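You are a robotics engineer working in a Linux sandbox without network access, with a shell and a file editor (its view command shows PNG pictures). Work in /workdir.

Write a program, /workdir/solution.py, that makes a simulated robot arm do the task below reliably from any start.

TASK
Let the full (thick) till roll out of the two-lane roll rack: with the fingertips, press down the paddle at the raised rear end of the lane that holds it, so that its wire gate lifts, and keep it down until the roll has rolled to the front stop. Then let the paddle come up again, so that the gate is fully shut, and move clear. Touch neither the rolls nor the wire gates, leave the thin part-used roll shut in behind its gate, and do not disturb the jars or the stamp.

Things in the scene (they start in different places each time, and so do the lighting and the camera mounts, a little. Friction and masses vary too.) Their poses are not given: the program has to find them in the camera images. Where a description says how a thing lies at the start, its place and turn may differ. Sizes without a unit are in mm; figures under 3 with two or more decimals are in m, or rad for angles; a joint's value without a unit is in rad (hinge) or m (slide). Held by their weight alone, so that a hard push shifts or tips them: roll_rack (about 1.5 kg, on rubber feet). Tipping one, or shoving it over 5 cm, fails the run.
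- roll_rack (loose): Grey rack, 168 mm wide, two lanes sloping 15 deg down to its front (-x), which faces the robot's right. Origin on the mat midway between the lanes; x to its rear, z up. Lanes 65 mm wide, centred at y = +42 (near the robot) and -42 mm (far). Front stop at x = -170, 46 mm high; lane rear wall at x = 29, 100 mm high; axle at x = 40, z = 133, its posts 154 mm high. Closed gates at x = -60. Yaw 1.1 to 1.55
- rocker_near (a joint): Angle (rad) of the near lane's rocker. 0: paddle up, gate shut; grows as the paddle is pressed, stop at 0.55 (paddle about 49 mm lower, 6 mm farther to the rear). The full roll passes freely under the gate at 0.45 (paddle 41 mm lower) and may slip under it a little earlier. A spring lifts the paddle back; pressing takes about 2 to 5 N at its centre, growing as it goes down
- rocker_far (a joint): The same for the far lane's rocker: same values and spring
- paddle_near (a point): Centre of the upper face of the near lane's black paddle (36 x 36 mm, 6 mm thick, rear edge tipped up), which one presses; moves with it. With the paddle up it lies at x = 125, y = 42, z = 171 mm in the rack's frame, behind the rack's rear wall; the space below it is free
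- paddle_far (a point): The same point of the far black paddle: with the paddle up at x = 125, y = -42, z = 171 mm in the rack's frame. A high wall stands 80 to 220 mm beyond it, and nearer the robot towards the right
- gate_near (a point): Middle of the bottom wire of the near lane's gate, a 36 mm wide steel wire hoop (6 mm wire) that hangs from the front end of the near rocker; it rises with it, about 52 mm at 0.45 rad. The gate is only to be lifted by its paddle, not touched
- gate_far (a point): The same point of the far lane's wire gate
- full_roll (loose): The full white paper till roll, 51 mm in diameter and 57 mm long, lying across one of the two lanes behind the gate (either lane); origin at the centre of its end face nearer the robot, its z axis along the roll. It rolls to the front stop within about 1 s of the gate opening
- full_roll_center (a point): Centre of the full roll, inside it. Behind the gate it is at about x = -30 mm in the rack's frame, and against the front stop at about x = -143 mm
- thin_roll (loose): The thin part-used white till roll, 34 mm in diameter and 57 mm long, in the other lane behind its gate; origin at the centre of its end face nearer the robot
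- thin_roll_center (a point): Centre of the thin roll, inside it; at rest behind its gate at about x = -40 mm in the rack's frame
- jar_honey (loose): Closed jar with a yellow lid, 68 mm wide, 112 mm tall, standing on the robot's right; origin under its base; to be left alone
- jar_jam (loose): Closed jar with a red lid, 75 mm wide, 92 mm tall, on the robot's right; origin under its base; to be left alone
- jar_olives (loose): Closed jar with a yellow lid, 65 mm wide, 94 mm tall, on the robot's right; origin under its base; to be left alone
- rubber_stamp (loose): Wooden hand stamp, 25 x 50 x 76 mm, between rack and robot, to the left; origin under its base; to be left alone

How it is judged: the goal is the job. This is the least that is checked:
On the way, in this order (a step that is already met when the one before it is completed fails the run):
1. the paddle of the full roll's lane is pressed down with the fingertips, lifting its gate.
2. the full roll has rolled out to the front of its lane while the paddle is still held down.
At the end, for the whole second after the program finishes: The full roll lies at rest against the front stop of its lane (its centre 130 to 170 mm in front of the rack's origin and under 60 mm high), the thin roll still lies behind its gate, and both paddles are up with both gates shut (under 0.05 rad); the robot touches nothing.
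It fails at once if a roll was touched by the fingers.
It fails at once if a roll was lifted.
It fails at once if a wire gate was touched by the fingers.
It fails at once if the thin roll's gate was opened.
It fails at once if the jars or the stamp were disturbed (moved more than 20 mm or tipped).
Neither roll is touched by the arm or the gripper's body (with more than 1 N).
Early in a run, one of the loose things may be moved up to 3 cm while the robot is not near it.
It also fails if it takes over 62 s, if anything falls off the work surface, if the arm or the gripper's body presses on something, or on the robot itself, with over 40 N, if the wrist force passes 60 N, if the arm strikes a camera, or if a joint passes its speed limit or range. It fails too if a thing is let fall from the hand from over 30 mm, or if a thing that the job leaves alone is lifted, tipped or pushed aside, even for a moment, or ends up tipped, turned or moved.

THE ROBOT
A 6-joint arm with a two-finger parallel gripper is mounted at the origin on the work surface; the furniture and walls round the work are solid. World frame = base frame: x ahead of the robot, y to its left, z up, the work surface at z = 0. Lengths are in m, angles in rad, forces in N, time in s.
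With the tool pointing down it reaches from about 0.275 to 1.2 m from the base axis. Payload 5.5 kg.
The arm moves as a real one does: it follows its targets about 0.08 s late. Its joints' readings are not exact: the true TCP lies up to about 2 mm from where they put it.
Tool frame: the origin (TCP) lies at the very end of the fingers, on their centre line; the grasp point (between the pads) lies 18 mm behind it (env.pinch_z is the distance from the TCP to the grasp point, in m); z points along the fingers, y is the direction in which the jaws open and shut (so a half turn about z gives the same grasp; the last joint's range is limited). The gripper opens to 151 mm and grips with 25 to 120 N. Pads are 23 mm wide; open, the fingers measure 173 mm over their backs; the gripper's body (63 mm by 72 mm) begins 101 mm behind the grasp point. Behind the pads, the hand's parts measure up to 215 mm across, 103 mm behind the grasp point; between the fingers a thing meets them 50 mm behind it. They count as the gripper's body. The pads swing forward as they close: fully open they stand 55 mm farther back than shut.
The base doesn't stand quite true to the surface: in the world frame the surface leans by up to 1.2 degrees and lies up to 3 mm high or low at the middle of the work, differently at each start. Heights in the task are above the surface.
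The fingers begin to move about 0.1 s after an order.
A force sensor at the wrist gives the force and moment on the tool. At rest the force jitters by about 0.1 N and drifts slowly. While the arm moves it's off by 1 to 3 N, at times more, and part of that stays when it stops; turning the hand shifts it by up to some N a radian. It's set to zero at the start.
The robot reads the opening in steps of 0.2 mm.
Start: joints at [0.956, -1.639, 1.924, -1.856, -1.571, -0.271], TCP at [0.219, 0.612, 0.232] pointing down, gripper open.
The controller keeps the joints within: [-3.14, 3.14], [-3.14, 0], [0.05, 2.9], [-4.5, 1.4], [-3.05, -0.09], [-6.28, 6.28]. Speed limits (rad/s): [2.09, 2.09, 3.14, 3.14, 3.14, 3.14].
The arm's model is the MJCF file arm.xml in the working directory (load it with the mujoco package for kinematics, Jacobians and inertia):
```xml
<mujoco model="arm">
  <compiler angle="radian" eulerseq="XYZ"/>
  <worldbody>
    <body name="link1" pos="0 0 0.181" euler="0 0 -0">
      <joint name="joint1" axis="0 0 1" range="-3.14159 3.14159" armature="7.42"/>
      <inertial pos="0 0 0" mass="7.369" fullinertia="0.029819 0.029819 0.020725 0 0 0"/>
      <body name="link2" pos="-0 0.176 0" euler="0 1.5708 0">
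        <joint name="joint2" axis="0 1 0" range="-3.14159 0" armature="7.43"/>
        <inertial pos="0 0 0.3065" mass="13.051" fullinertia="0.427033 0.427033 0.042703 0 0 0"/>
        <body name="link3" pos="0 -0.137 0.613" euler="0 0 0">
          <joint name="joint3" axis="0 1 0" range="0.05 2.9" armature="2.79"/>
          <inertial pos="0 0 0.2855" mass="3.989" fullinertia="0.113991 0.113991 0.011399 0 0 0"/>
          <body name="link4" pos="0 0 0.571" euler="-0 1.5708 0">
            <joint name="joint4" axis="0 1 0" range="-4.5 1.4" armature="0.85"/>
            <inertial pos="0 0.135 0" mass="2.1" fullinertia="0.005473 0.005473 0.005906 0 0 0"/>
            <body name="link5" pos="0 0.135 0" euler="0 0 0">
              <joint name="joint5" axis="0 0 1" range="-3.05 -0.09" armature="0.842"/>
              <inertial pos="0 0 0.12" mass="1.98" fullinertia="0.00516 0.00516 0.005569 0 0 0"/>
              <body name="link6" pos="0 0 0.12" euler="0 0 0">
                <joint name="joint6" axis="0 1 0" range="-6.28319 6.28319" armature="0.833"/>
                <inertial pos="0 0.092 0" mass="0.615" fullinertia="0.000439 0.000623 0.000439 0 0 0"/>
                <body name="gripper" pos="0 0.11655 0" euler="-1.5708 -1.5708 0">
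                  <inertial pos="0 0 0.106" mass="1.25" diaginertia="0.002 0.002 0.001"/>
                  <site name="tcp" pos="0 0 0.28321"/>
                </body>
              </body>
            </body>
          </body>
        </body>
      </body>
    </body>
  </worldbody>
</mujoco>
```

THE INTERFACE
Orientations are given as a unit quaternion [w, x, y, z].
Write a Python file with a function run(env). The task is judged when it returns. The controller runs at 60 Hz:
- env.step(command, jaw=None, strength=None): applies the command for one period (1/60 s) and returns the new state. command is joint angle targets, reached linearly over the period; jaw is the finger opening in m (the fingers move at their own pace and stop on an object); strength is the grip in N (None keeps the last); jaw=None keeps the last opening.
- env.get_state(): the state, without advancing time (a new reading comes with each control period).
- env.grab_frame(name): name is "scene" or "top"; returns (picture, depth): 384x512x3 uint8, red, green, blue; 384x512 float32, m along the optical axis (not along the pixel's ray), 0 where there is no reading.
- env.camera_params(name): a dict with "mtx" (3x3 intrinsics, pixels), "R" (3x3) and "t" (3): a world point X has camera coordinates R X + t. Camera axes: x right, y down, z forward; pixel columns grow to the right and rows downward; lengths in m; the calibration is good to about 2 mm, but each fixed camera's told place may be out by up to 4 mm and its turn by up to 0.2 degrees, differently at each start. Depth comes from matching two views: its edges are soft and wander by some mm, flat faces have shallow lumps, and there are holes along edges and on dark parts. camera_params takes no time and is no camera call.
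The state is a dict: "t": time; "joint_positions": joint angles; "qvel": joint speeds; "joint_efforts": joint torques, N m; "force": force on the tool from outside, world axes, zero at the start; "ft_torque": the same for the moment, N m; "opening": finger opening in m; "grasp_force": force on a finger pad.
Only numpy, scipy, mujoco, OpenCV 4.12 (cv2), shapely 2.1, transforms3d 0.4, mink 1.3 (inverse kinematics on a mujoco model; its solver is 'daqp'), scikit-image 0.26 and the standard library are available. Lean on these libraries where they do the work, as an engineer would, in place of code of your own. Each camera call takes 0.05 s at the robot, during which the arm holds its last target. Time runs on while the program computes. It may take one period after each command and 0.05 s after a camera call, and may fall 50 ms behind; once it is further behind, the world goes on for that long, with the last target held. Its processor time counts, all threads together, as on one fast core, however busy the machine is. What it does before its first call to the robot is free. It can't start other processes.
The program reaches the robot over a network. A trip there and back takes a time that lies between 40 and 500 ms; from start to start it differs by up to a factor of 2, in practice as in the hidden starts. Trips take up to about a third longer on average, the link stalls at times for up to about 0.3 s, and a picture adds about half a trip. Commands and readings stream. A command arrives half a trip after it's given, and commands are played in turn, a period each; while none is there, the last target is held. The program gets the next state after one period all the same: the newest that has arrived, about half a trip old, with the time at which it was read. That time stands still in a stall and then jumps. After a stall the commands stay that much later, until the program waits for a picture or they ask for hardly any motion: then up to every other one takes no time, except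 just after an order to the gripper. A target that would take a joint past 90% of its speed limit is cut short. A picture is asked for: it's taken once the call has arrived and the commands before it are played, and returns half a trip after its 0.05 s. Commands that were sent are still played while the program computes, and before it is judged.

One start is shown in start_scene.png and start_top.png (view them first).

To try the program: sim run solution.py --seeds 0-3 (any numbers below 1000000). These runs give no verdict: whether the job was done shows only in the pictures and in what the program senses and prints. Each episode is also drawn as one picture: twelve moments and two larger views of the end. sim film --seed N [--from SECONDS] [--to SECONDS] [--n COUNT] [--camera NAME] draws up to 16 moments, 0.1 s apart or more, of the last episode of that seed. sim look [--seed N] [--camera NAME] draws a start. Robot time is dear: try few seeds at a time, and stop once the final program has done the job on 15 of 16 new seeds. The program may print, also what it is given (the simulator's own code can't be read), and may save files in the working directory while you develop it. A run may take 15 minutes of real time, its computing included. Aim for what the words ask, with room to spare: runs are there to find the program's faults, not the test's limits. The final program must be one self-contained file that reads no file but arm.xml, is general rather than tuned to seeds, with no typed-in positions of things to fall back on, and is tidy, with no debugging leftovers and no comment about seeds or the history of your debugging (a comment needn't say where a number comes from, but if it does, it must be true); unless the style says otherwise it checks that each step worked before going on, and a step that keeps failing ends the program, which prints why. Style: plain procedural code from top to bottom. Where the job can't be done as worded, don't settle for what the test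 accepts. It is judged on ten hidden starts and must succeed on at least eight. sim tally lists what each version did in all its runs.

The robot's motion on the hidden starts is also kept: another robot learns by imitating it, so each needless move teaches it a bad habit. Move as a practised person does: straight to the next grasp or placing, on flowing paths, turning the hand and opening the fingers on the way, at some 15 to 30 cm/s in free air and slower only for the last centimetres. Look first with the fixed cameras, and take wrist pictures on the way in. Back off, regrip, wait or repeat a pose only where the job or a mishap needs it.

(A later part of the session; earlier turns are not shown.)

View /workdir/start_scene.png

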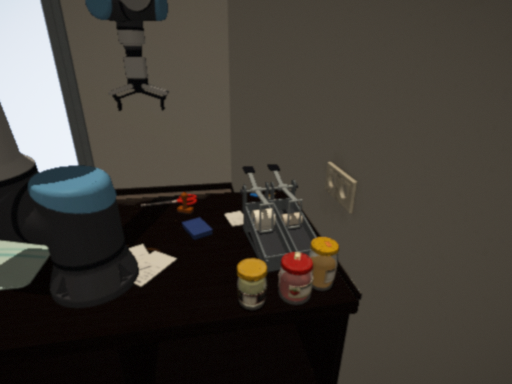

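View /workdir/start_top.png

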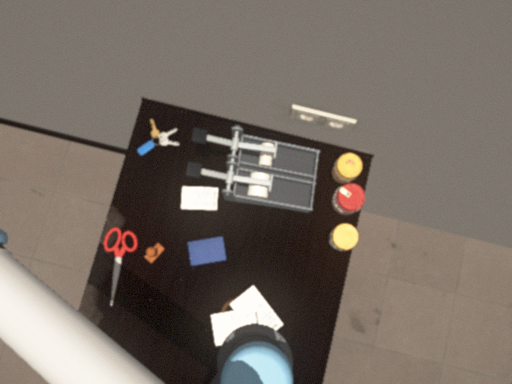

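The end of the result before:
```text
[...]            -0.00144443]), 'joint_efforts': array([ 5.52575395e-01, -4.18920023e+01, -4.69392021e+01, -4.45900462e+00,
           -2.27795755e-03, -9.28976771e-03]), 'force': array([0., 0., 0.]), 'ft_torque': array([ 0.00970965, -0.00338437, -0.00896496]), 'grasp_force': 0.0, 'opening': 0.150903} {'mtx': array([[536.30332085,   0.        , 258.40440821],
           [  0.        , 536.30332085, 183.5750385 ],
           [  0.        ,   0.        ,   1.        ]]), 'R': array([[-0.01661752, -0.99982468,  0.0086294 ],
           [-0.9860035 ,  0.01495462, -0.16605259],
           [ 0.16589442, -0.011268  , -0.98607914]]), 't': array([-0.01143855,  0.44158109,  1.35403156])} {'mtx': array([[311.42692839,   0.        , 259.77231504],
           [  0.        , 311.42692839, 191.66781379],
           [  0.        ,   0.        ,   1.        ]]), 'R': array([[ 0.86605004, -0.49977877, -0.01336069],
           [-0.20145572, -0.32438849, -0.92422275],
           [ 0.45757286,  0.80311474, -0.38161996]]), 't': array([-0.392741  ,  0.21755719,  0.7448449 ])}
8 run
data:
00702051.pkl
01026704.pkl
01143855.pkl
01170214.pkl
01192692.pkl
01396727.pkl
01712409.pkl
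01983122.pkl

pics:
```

```bash
cd /workdir; i=0; for k in 01712409 00702051 01983122 01396727 01026704 01170214 01192692 01143855; do mv data/$k.pkl data/s$i.pkl; i=$((i+1)); done
cat > viz.py <<'E'
import numpy as np,pickle,cv2
def cloud(d,p):
    v,u=np.indices(d.shape);K=p['mtx']
    c=np.stack([(u-K[0,2])/K[0,0]*d,(v-K[1,2])/K[1,1]*d,d],-1)
    return (c-p['t'])@p['R']
if __name__=='__main__':
  for cam,(x0,x1,y0,y1) in dict(top=(160,360,90,240),scene=(190,390,140,290)).items():
    rows=[]
    for i in range(8):
        D=pickle.load(open(f'data/s{i}.pkl','rb'))
        im,d=D[cam][0];P=cloud(d,D[cam+'_p'])
        h=cv2.applyColorMap(np.clip((P[...,2]+.02)/.22*255,0,255).astype('u1'),cv2.COLORMAP_TURBO);h[d==0]=0
        g=((im[...,::-1]/255.)**.6*255).astype('u1')
        rows.append(cv2.resize(np.hstack([g[y0:y1,x0:x1],h[y0:y1,x0:x1]]),None,fx=2.5,fy=2.5,interpolation=cv2.INTER_NEAREST))
    cv2.imwrite(f'pics/{cam}.png',np.vstack([np.hstack(rows[i:i+2]) for i in range(0,8,2)]))
E
python viz.py
```

View /workdir/pics/top.png

View /workdir/pics/scene.png

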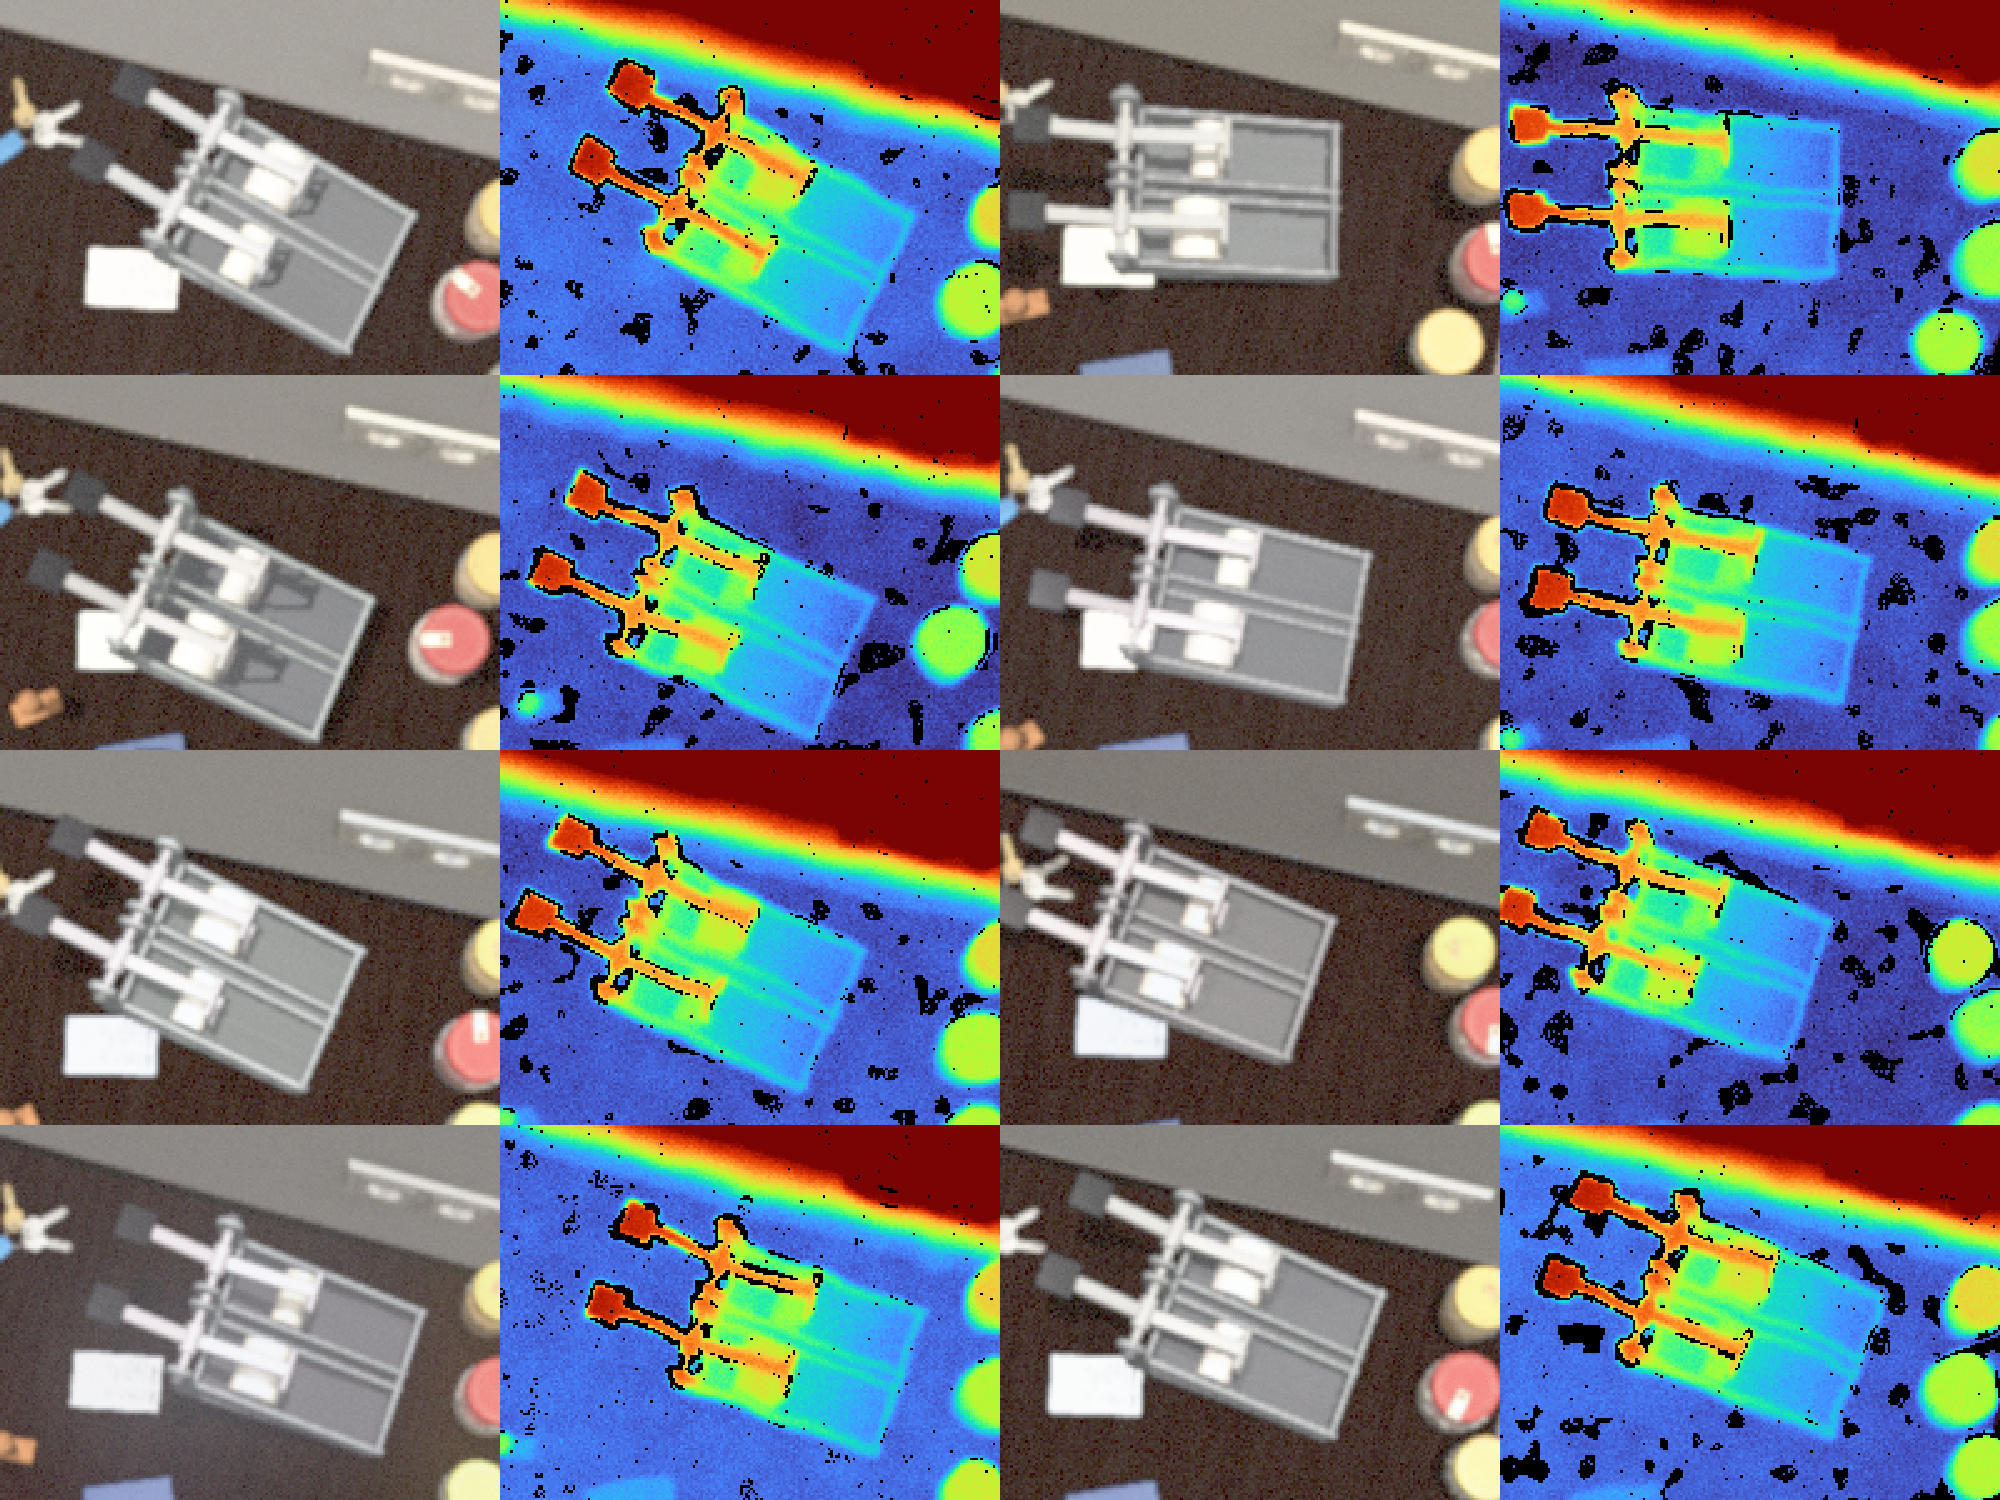

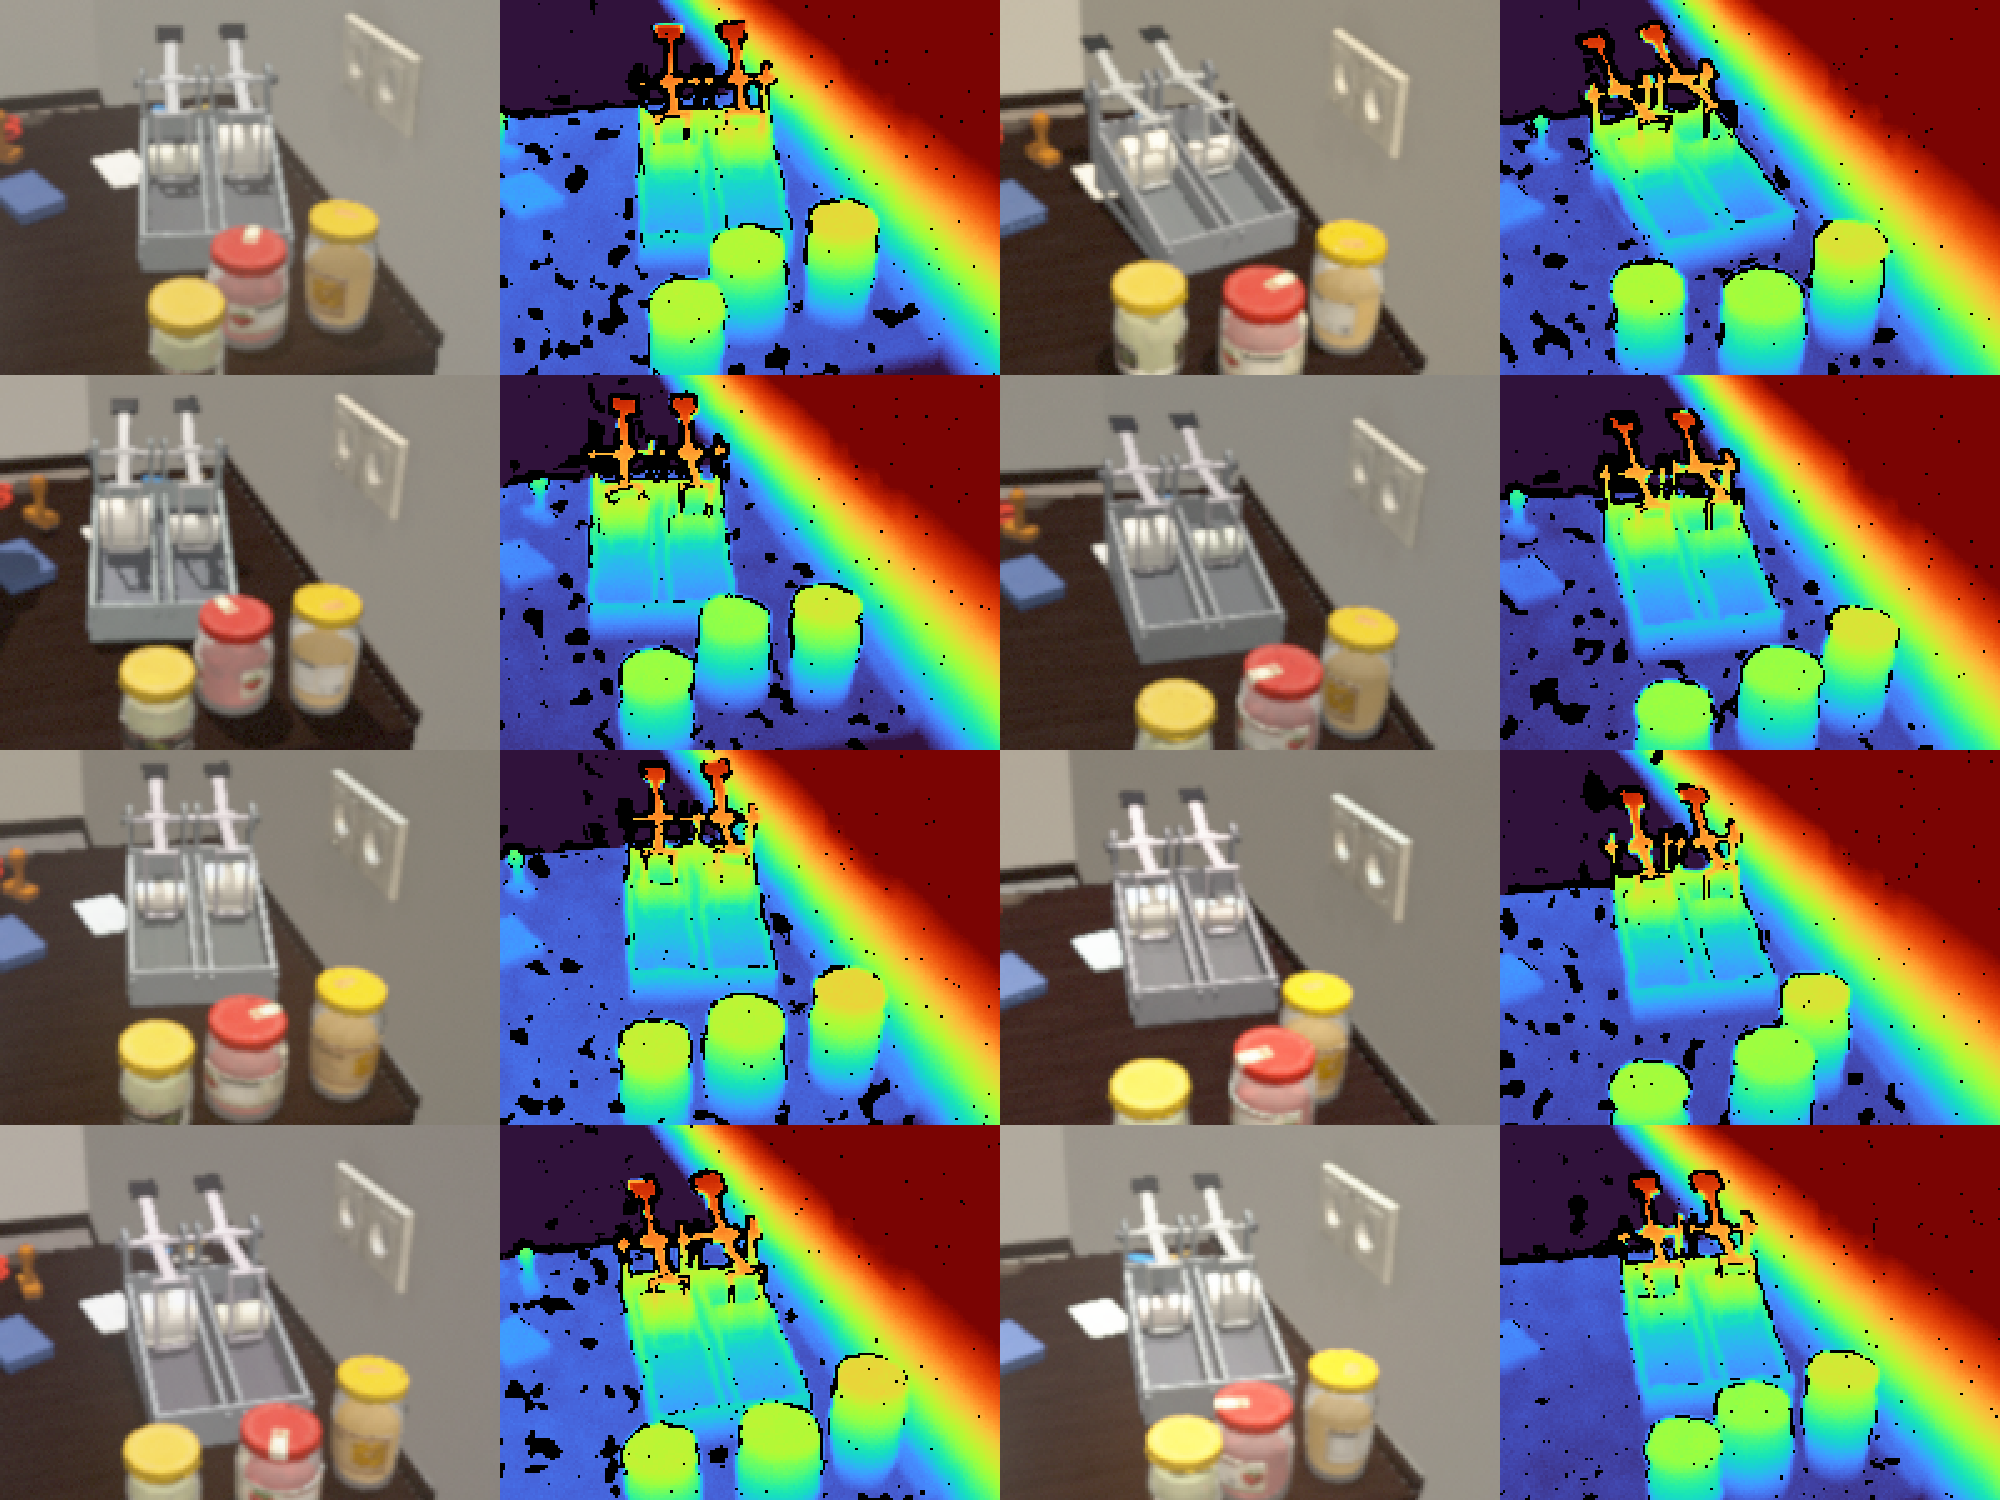

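```bash
cd /workdir; cat > viz2.py <<'E'
import numpy as np,pickle,cv2
from viz import cloud
rows=[]
for i in [0,5]:
    D=pickle.load(open(f'data/s{i}.pkl','rb'))
    r=[]
    for cam in ['top','scene']:
        im,d=D[cam][0];p=D[cam+'_p'];P=cloud(d,p)[d>0]
        print(cam,-p['R'].T@p['t'])
        P=P[(P[:,2]>-.05)];P=P[np.argsort(P[:,2])]
        img=np.zeros((800,800,3),'u1')
        u=((1.0-P[:,1])*500).astype(int);v=((1.1-P[:,0])*500).astype(int)
        ok=(u>=0)&(u<800)&(v>=0)&(v<800)
        img[v[ok],u[ok]]=cv2.applyColorMap(np.clip((P[ok,2]+.05)/.7*255,0,255).astype('u1')[:,None],cv2.COLORMAP_TURBO)[:,0]
        for k in range(0,800,50): img[k,::4]=128;img[::4,k]=128
        cv2.circle(img,(500,550),5,(255,255,255),-1)
        r.append(img)
    rows.append(np.hstack(r))
cv2.imwrite('pics/map.png',np.vstack(rows))
im=D['scene'][0][0]
cv2.imwrite('pics/grip.png',cv2.resize(((im[:160,50:230,::-1]/255)**.6*255).astype('u1'),None,fx=5,fy=5,interpolation=cv2.INTER_CUBIC))
import mujoco
m=mujoco.MjModel.from_xml_path('arm.xml');dd=mujoco.MjData(m);dd.qpos[:]=D['s']['joint_positions'];mujoco.mj_forward(m,dd);print(dd.site_xpos,dd.site_xmat.reshape(3,3).round(3),dd.xpos)
E
python viz2.py; python -c "import matplotlib"
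```

View /workdir/pics/map.png

View /workdir/pics/grip.png

```text
top [0.22020726 0.00576997 1.4187676 ]
scene [ 0.06127713 -0.72651111  0.49060367]
top [ 0.19807435 -0.01557731  1.43901504]
scene [ 0.0672335  -0.70305339  0.48518226]
[[0.21909856 0.6119833  0.23201487]] [[ 0.337  0.941  0.   ]
 [ 0.941 -0.337  0.   ]
 [ 0.     0.    -1.   ]] [[ 0.          0.          0.        ]
 [ 0.          0.          0.181     ]
 [-0.14377372  0.10151412  0.181     ]
 [-0.05585062 -0.01148462  0.79258713]
 [ 0.26016199  0.43608175  0.63177239]
 [ 0.14988101  0.5139477   0.63177239]
 [ 0.21909519  0.61197523  0.63177487]
 [ 0.21909588  0.61197769  0.51522487]]
Traceback (most recent call last):
  File "<string>", line 1, in <module>
    import matplotlib
ModuleNotFoundError: No module named 'matplotlib'
```

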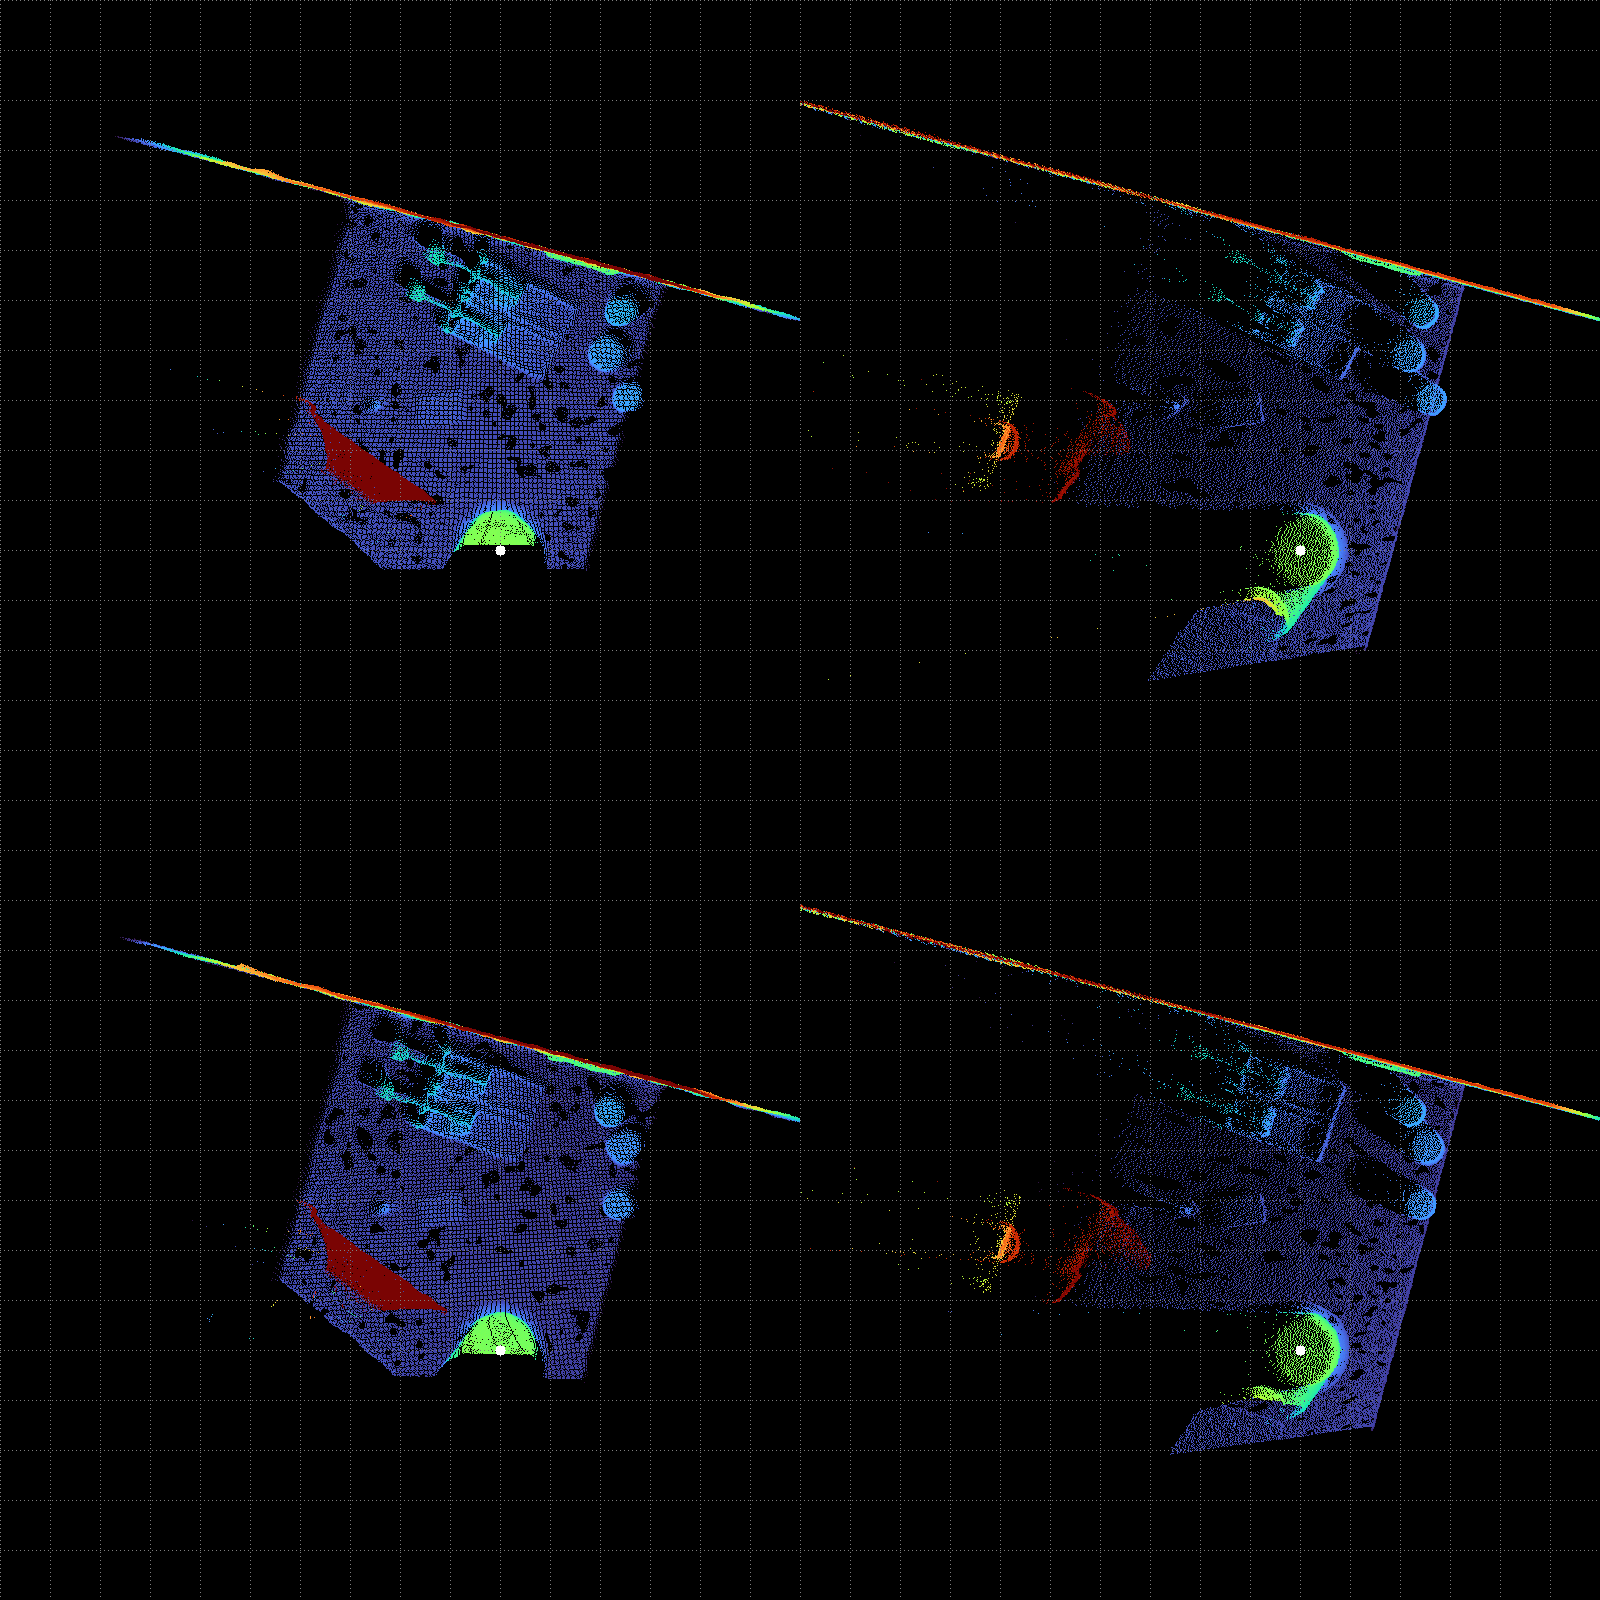

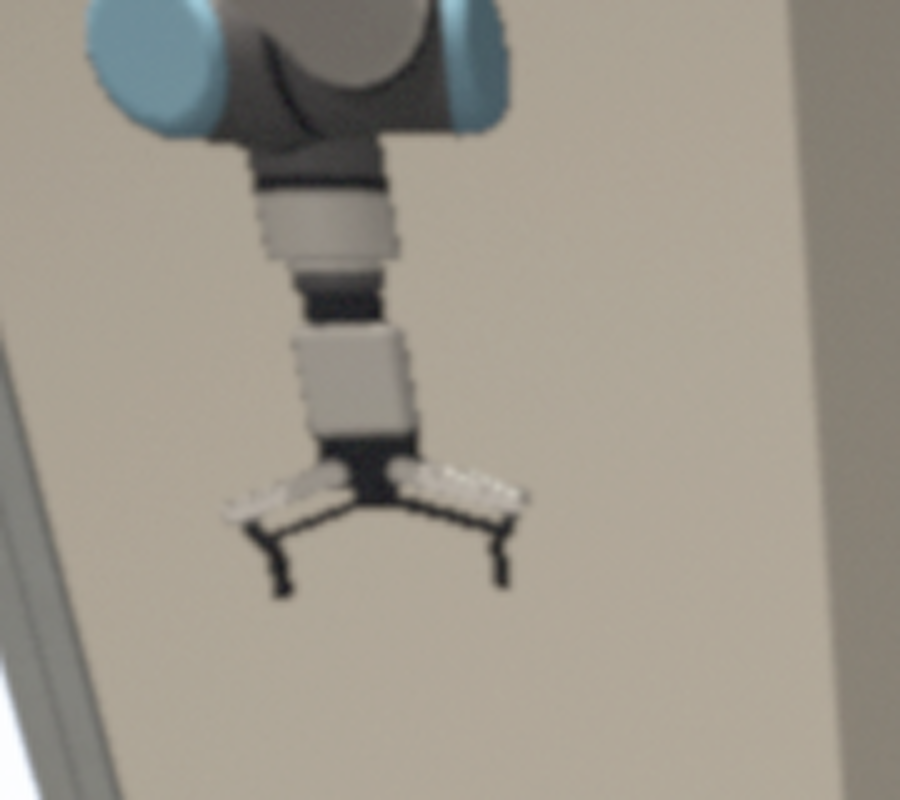

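```bash
cd /workdir; cat > viz3.py <<'E'
import numpy as np,pickle,cv2
from viz import cloud
from scipy import ndimage as ni
def plane(P,ax,tols):
    o=[k for k in range(3) if k!=ax];A=np.c_[P[:,o],np.ones(len(P))];k=np.ones(len(P),bool)
    for t in tols:
        c=np.linalg.lstsq(A[k],P[k,ax],rcond=None)[0];k=abs(A@c-P[:,ax])<t
    return c
al={'top':[],'scene':[]}
for i in range(8):
    D=pickle.load(open(f'data/s{i}.pkl','rb'))
    for cam in ['top','scene']:
        im,d=D[cam][0];P=cloud(d,D[cam+'_p']);Q=P[d>0]
        tb=plane(Q[(abs(Q[:,2])<.025)&(np.hypot(Q[:,0],Q[:,1])<.7)],2,[.01,.005,.003,.003,.003])
        w=plane(Q[(Q[:,2]>.25)&(Q[:,0]>.4)&(abs(Q[:,1])<.5)],0,[.03,.01,.005,.005])
        diff=(abs(cv2.blur(im.astype('f4')-D[cam][1][0],(3,3))).max(-1)>30).sum()
        print(i,cam,'table',tb.round(4),'z@pad',round(tb@[.55,.17,1]*1e3,1),'wall',w.round(4),'diff',diff)
        n=np.r_[-tb[:2],1];n/=np.linalg.norm(n)
        h=(P-[0,0,tb[2]])@n
        if cam=='top':
            m=(d>0)&(h>.16)&(h<.19)&(P[...,0]>.3)&(P[...,0]<P[...,1]*w[0]+P[...,2]*w[1]+w[2]-.03)&(im.mean(-1)<90)
            l,k=ni.label(m);s=np.argsort(-np.bincount(l.ravel())[1:])[:2]+1
            c=sorted([P[l==j].mean(0) for j in s],key=lambda p:p[0])
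            y=c[0]-c[1];sep=np.linalg.norm(y);y-=n*(n@y);y/=np.linalg.norm(y);x=np.cross(y,n);R=np.c_[x,y,n]
            o=(c[0]+c[1])/2-x*.125
            print('   ',np.round(c,4).tolist(),sep,np.arctan2(x[1],x[0]),[h[l==j].mean().round(4) for j in s])
        oo=o-n*((o-[0,0,tb[2]])@n)
        L=(Q-oo)@R;k=(abs(L[:,1])<.1)&(abs(L[:,0]+.015)<.18)&(L[:,2]<.2)&(L[:,2]>-.01)
        al[cam].append(np.c_[L[k],im[d>0][k]])
rows=[]
for cam in al:
    A=np.vstack(al[cam]);r=[]
    for sel in [abs(abs(A[:,1])-.042)<.006,abs(abs(abs(A[:,1])-.042)-.02)<.004]:
        img=np.full((560,1000,3),(90,30,0),'u1');img[10::50]=70;img[:,::50]=70;img[:,500]=150;img[510]=150
        B=A[sel];img[(510-B[:,2]*2500).astype(int),(500+B[:,0]*2500).astype(int)]=np.clip(B[:,5:2:-1]+[0,60,120],0,255)
        r.append(img)
    rows.append(np.hstack(r))
r=[]
A=np.vstack(al['top']+al['scene'])
img=np.full((560,1000,3),(90,30,0),'u1');img[10::50]=70;img[:,::50]=70;B=A[abs(A[:,1])>.074];img[(510-B[:,2]*2500).astype(int),(500+B[:,0]*2500).astype(int)]=255;r.append(img)
A=np.vstack(al['top']);B=A[A[:,2]>.015];B=B[np.argsort(B[:,2])]
img=np.full((560,1000,3),(90,30,0),'u1')
for b in B: cv2.circle(img,(int(500+b[0]*2500),int(300-b[1]*2500)),1,tuple(map(int,b[5:2:-1])),-1)
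img[::50,::2]=(0,0,255);img[::2,::50]=(0,0,255);r.append(img);rows.append(np.hstack(r))
cv2.imwrite('pics/prof.png',np.vstack(rows))
E
python viz3.py
```

View /workdir/pics/prof.png

```text
0 top table [-0.0006  0.0104  0.0078] z@pad 9.2 wall [0.2703 0.004  0.6234] diff 0
    [[0.5118, 0.1644, 0.1794], [0.5867, 0.1287, 0.1776]] 0.08299426909644896 1.1256375339680118 [np.float64(0.1688), np.float64(0.1702)]
0 scene table [-0.0033  0.0166  0.007 ] z@pad 8.1 wall [0.2698 0.0078 0.621 ] diff 0
1 top table [-0.017   0.0001  0.005 ] z@pad -4.3 wall [0.2678 0.0171 0.6183] diff 0
    [[0.4427, 0.2082, 0.1663], [0.5254, 0.2056, 0.163]] 0.0827942448132117 1.5391838614510756 [np.float64(0.1688), np.float64(0.1668)]
1 scene table [-0.0166  0.0034  0.0046] z@pad -4.0 wall [0.2666 0.017  0.6237] diff 0
2 top table [ 0.0068  0.0151 -0.0052] z@pad 1.1 wall [ 2.684e-01 -1.000e-04  6.257e-01] diff 0
    [[0.4679, 0.1924, 0.1713], [0.5448, 0.1573, 0.1688]] 0.08453457675329562 1.1415651246440992 [np.float64(0.1704), np.float64(0.1679)]
2 scene table [ 0.004   0.0199 -0.0039] z@pad 1.7 wall [0.2658 0.0008 0.6183] diff 0
3 top table [ 0.0202  0.0044 -0.0091] z@pad 2.8 wall [ 0.2677 -0.0173  0.6219] diff 0
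    [[0.4422, 0.1952, 0.1713], [0.5249, 0.1796, 0.1712]] 0.08413818648558917 1.3838506610588932 [np.float64(0.1705), np.float64(0.1689)]
3 scene table [ 0.0211  0.0062 -0.0123] z@pad 0.4 wall [ 0.2664 -0.021   0.6198] diff 0
4 top table [-0.0131 -0.0029  0.0083] z@pad 0.6 wall [0.2722 0.0128 0.6166] diff 0
    [[0.5239, 0.1971, 0.168], [0.5989, 0.1609, 0.1693]] 0.08324137377941873 1.1202029139540186 [np.float64(0.1671), np.float64(0.1692)]
4 scene table [-0.0133 -0.0025  0.0094] z@pad 1.6 wall [0.2643 0.0134 0.6167] diff 0
5 top table [-0.0002  0.017  -0.0017] z@pad 1.1 wall [0.27   0.0054 0.6207] diff 0
    [[0.5142, 0.2259, 0.17], [0.5914, 0.2003, 0.169]] 0.08139478711145258 1.2510162571970904 [np.float64(0.1673), np.float64(0.1679)]
5 scene table [-0.0004  0.0174  0.0005] z@pad 3.3 wall [0.2646 0.0066 0.6197] diff 0
6 top table [-0.0112  0.0016  0.0131] z@pad 7.2 wall [0.2653 0.0135 0.6219] diff 0
    [[0.4731, 0.1336, 0.1785], [0.5562, 0.1065, 0.1754]] 0.08744732509816107 1.2555848756288306 [np.float64(0.1705), np.float64(0.1684)]
6 scene table [-0.0125  0.0048  0.0101] z@pad 4.0 wall [0.2655 0.0143 0.6215] diff 0
7 top table [0.0144 0.0172 0.0006] z@pad 11.4 wall [ 0.2654 -0.0074  0.6213] diff 0
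    [[0.4983, 0.1574, 0.179], [0.5777, 0.1282, 0.1785]] 0.08459421084087156 1.218778546411737 [np.float64(0.1673), np.float64(0.1685)]
7 scene table [ 0.0072  0.0196 -0.0049] z@pad 2.4 wall [ 0.2681 -0.0038  0.621 ] diff 0
```

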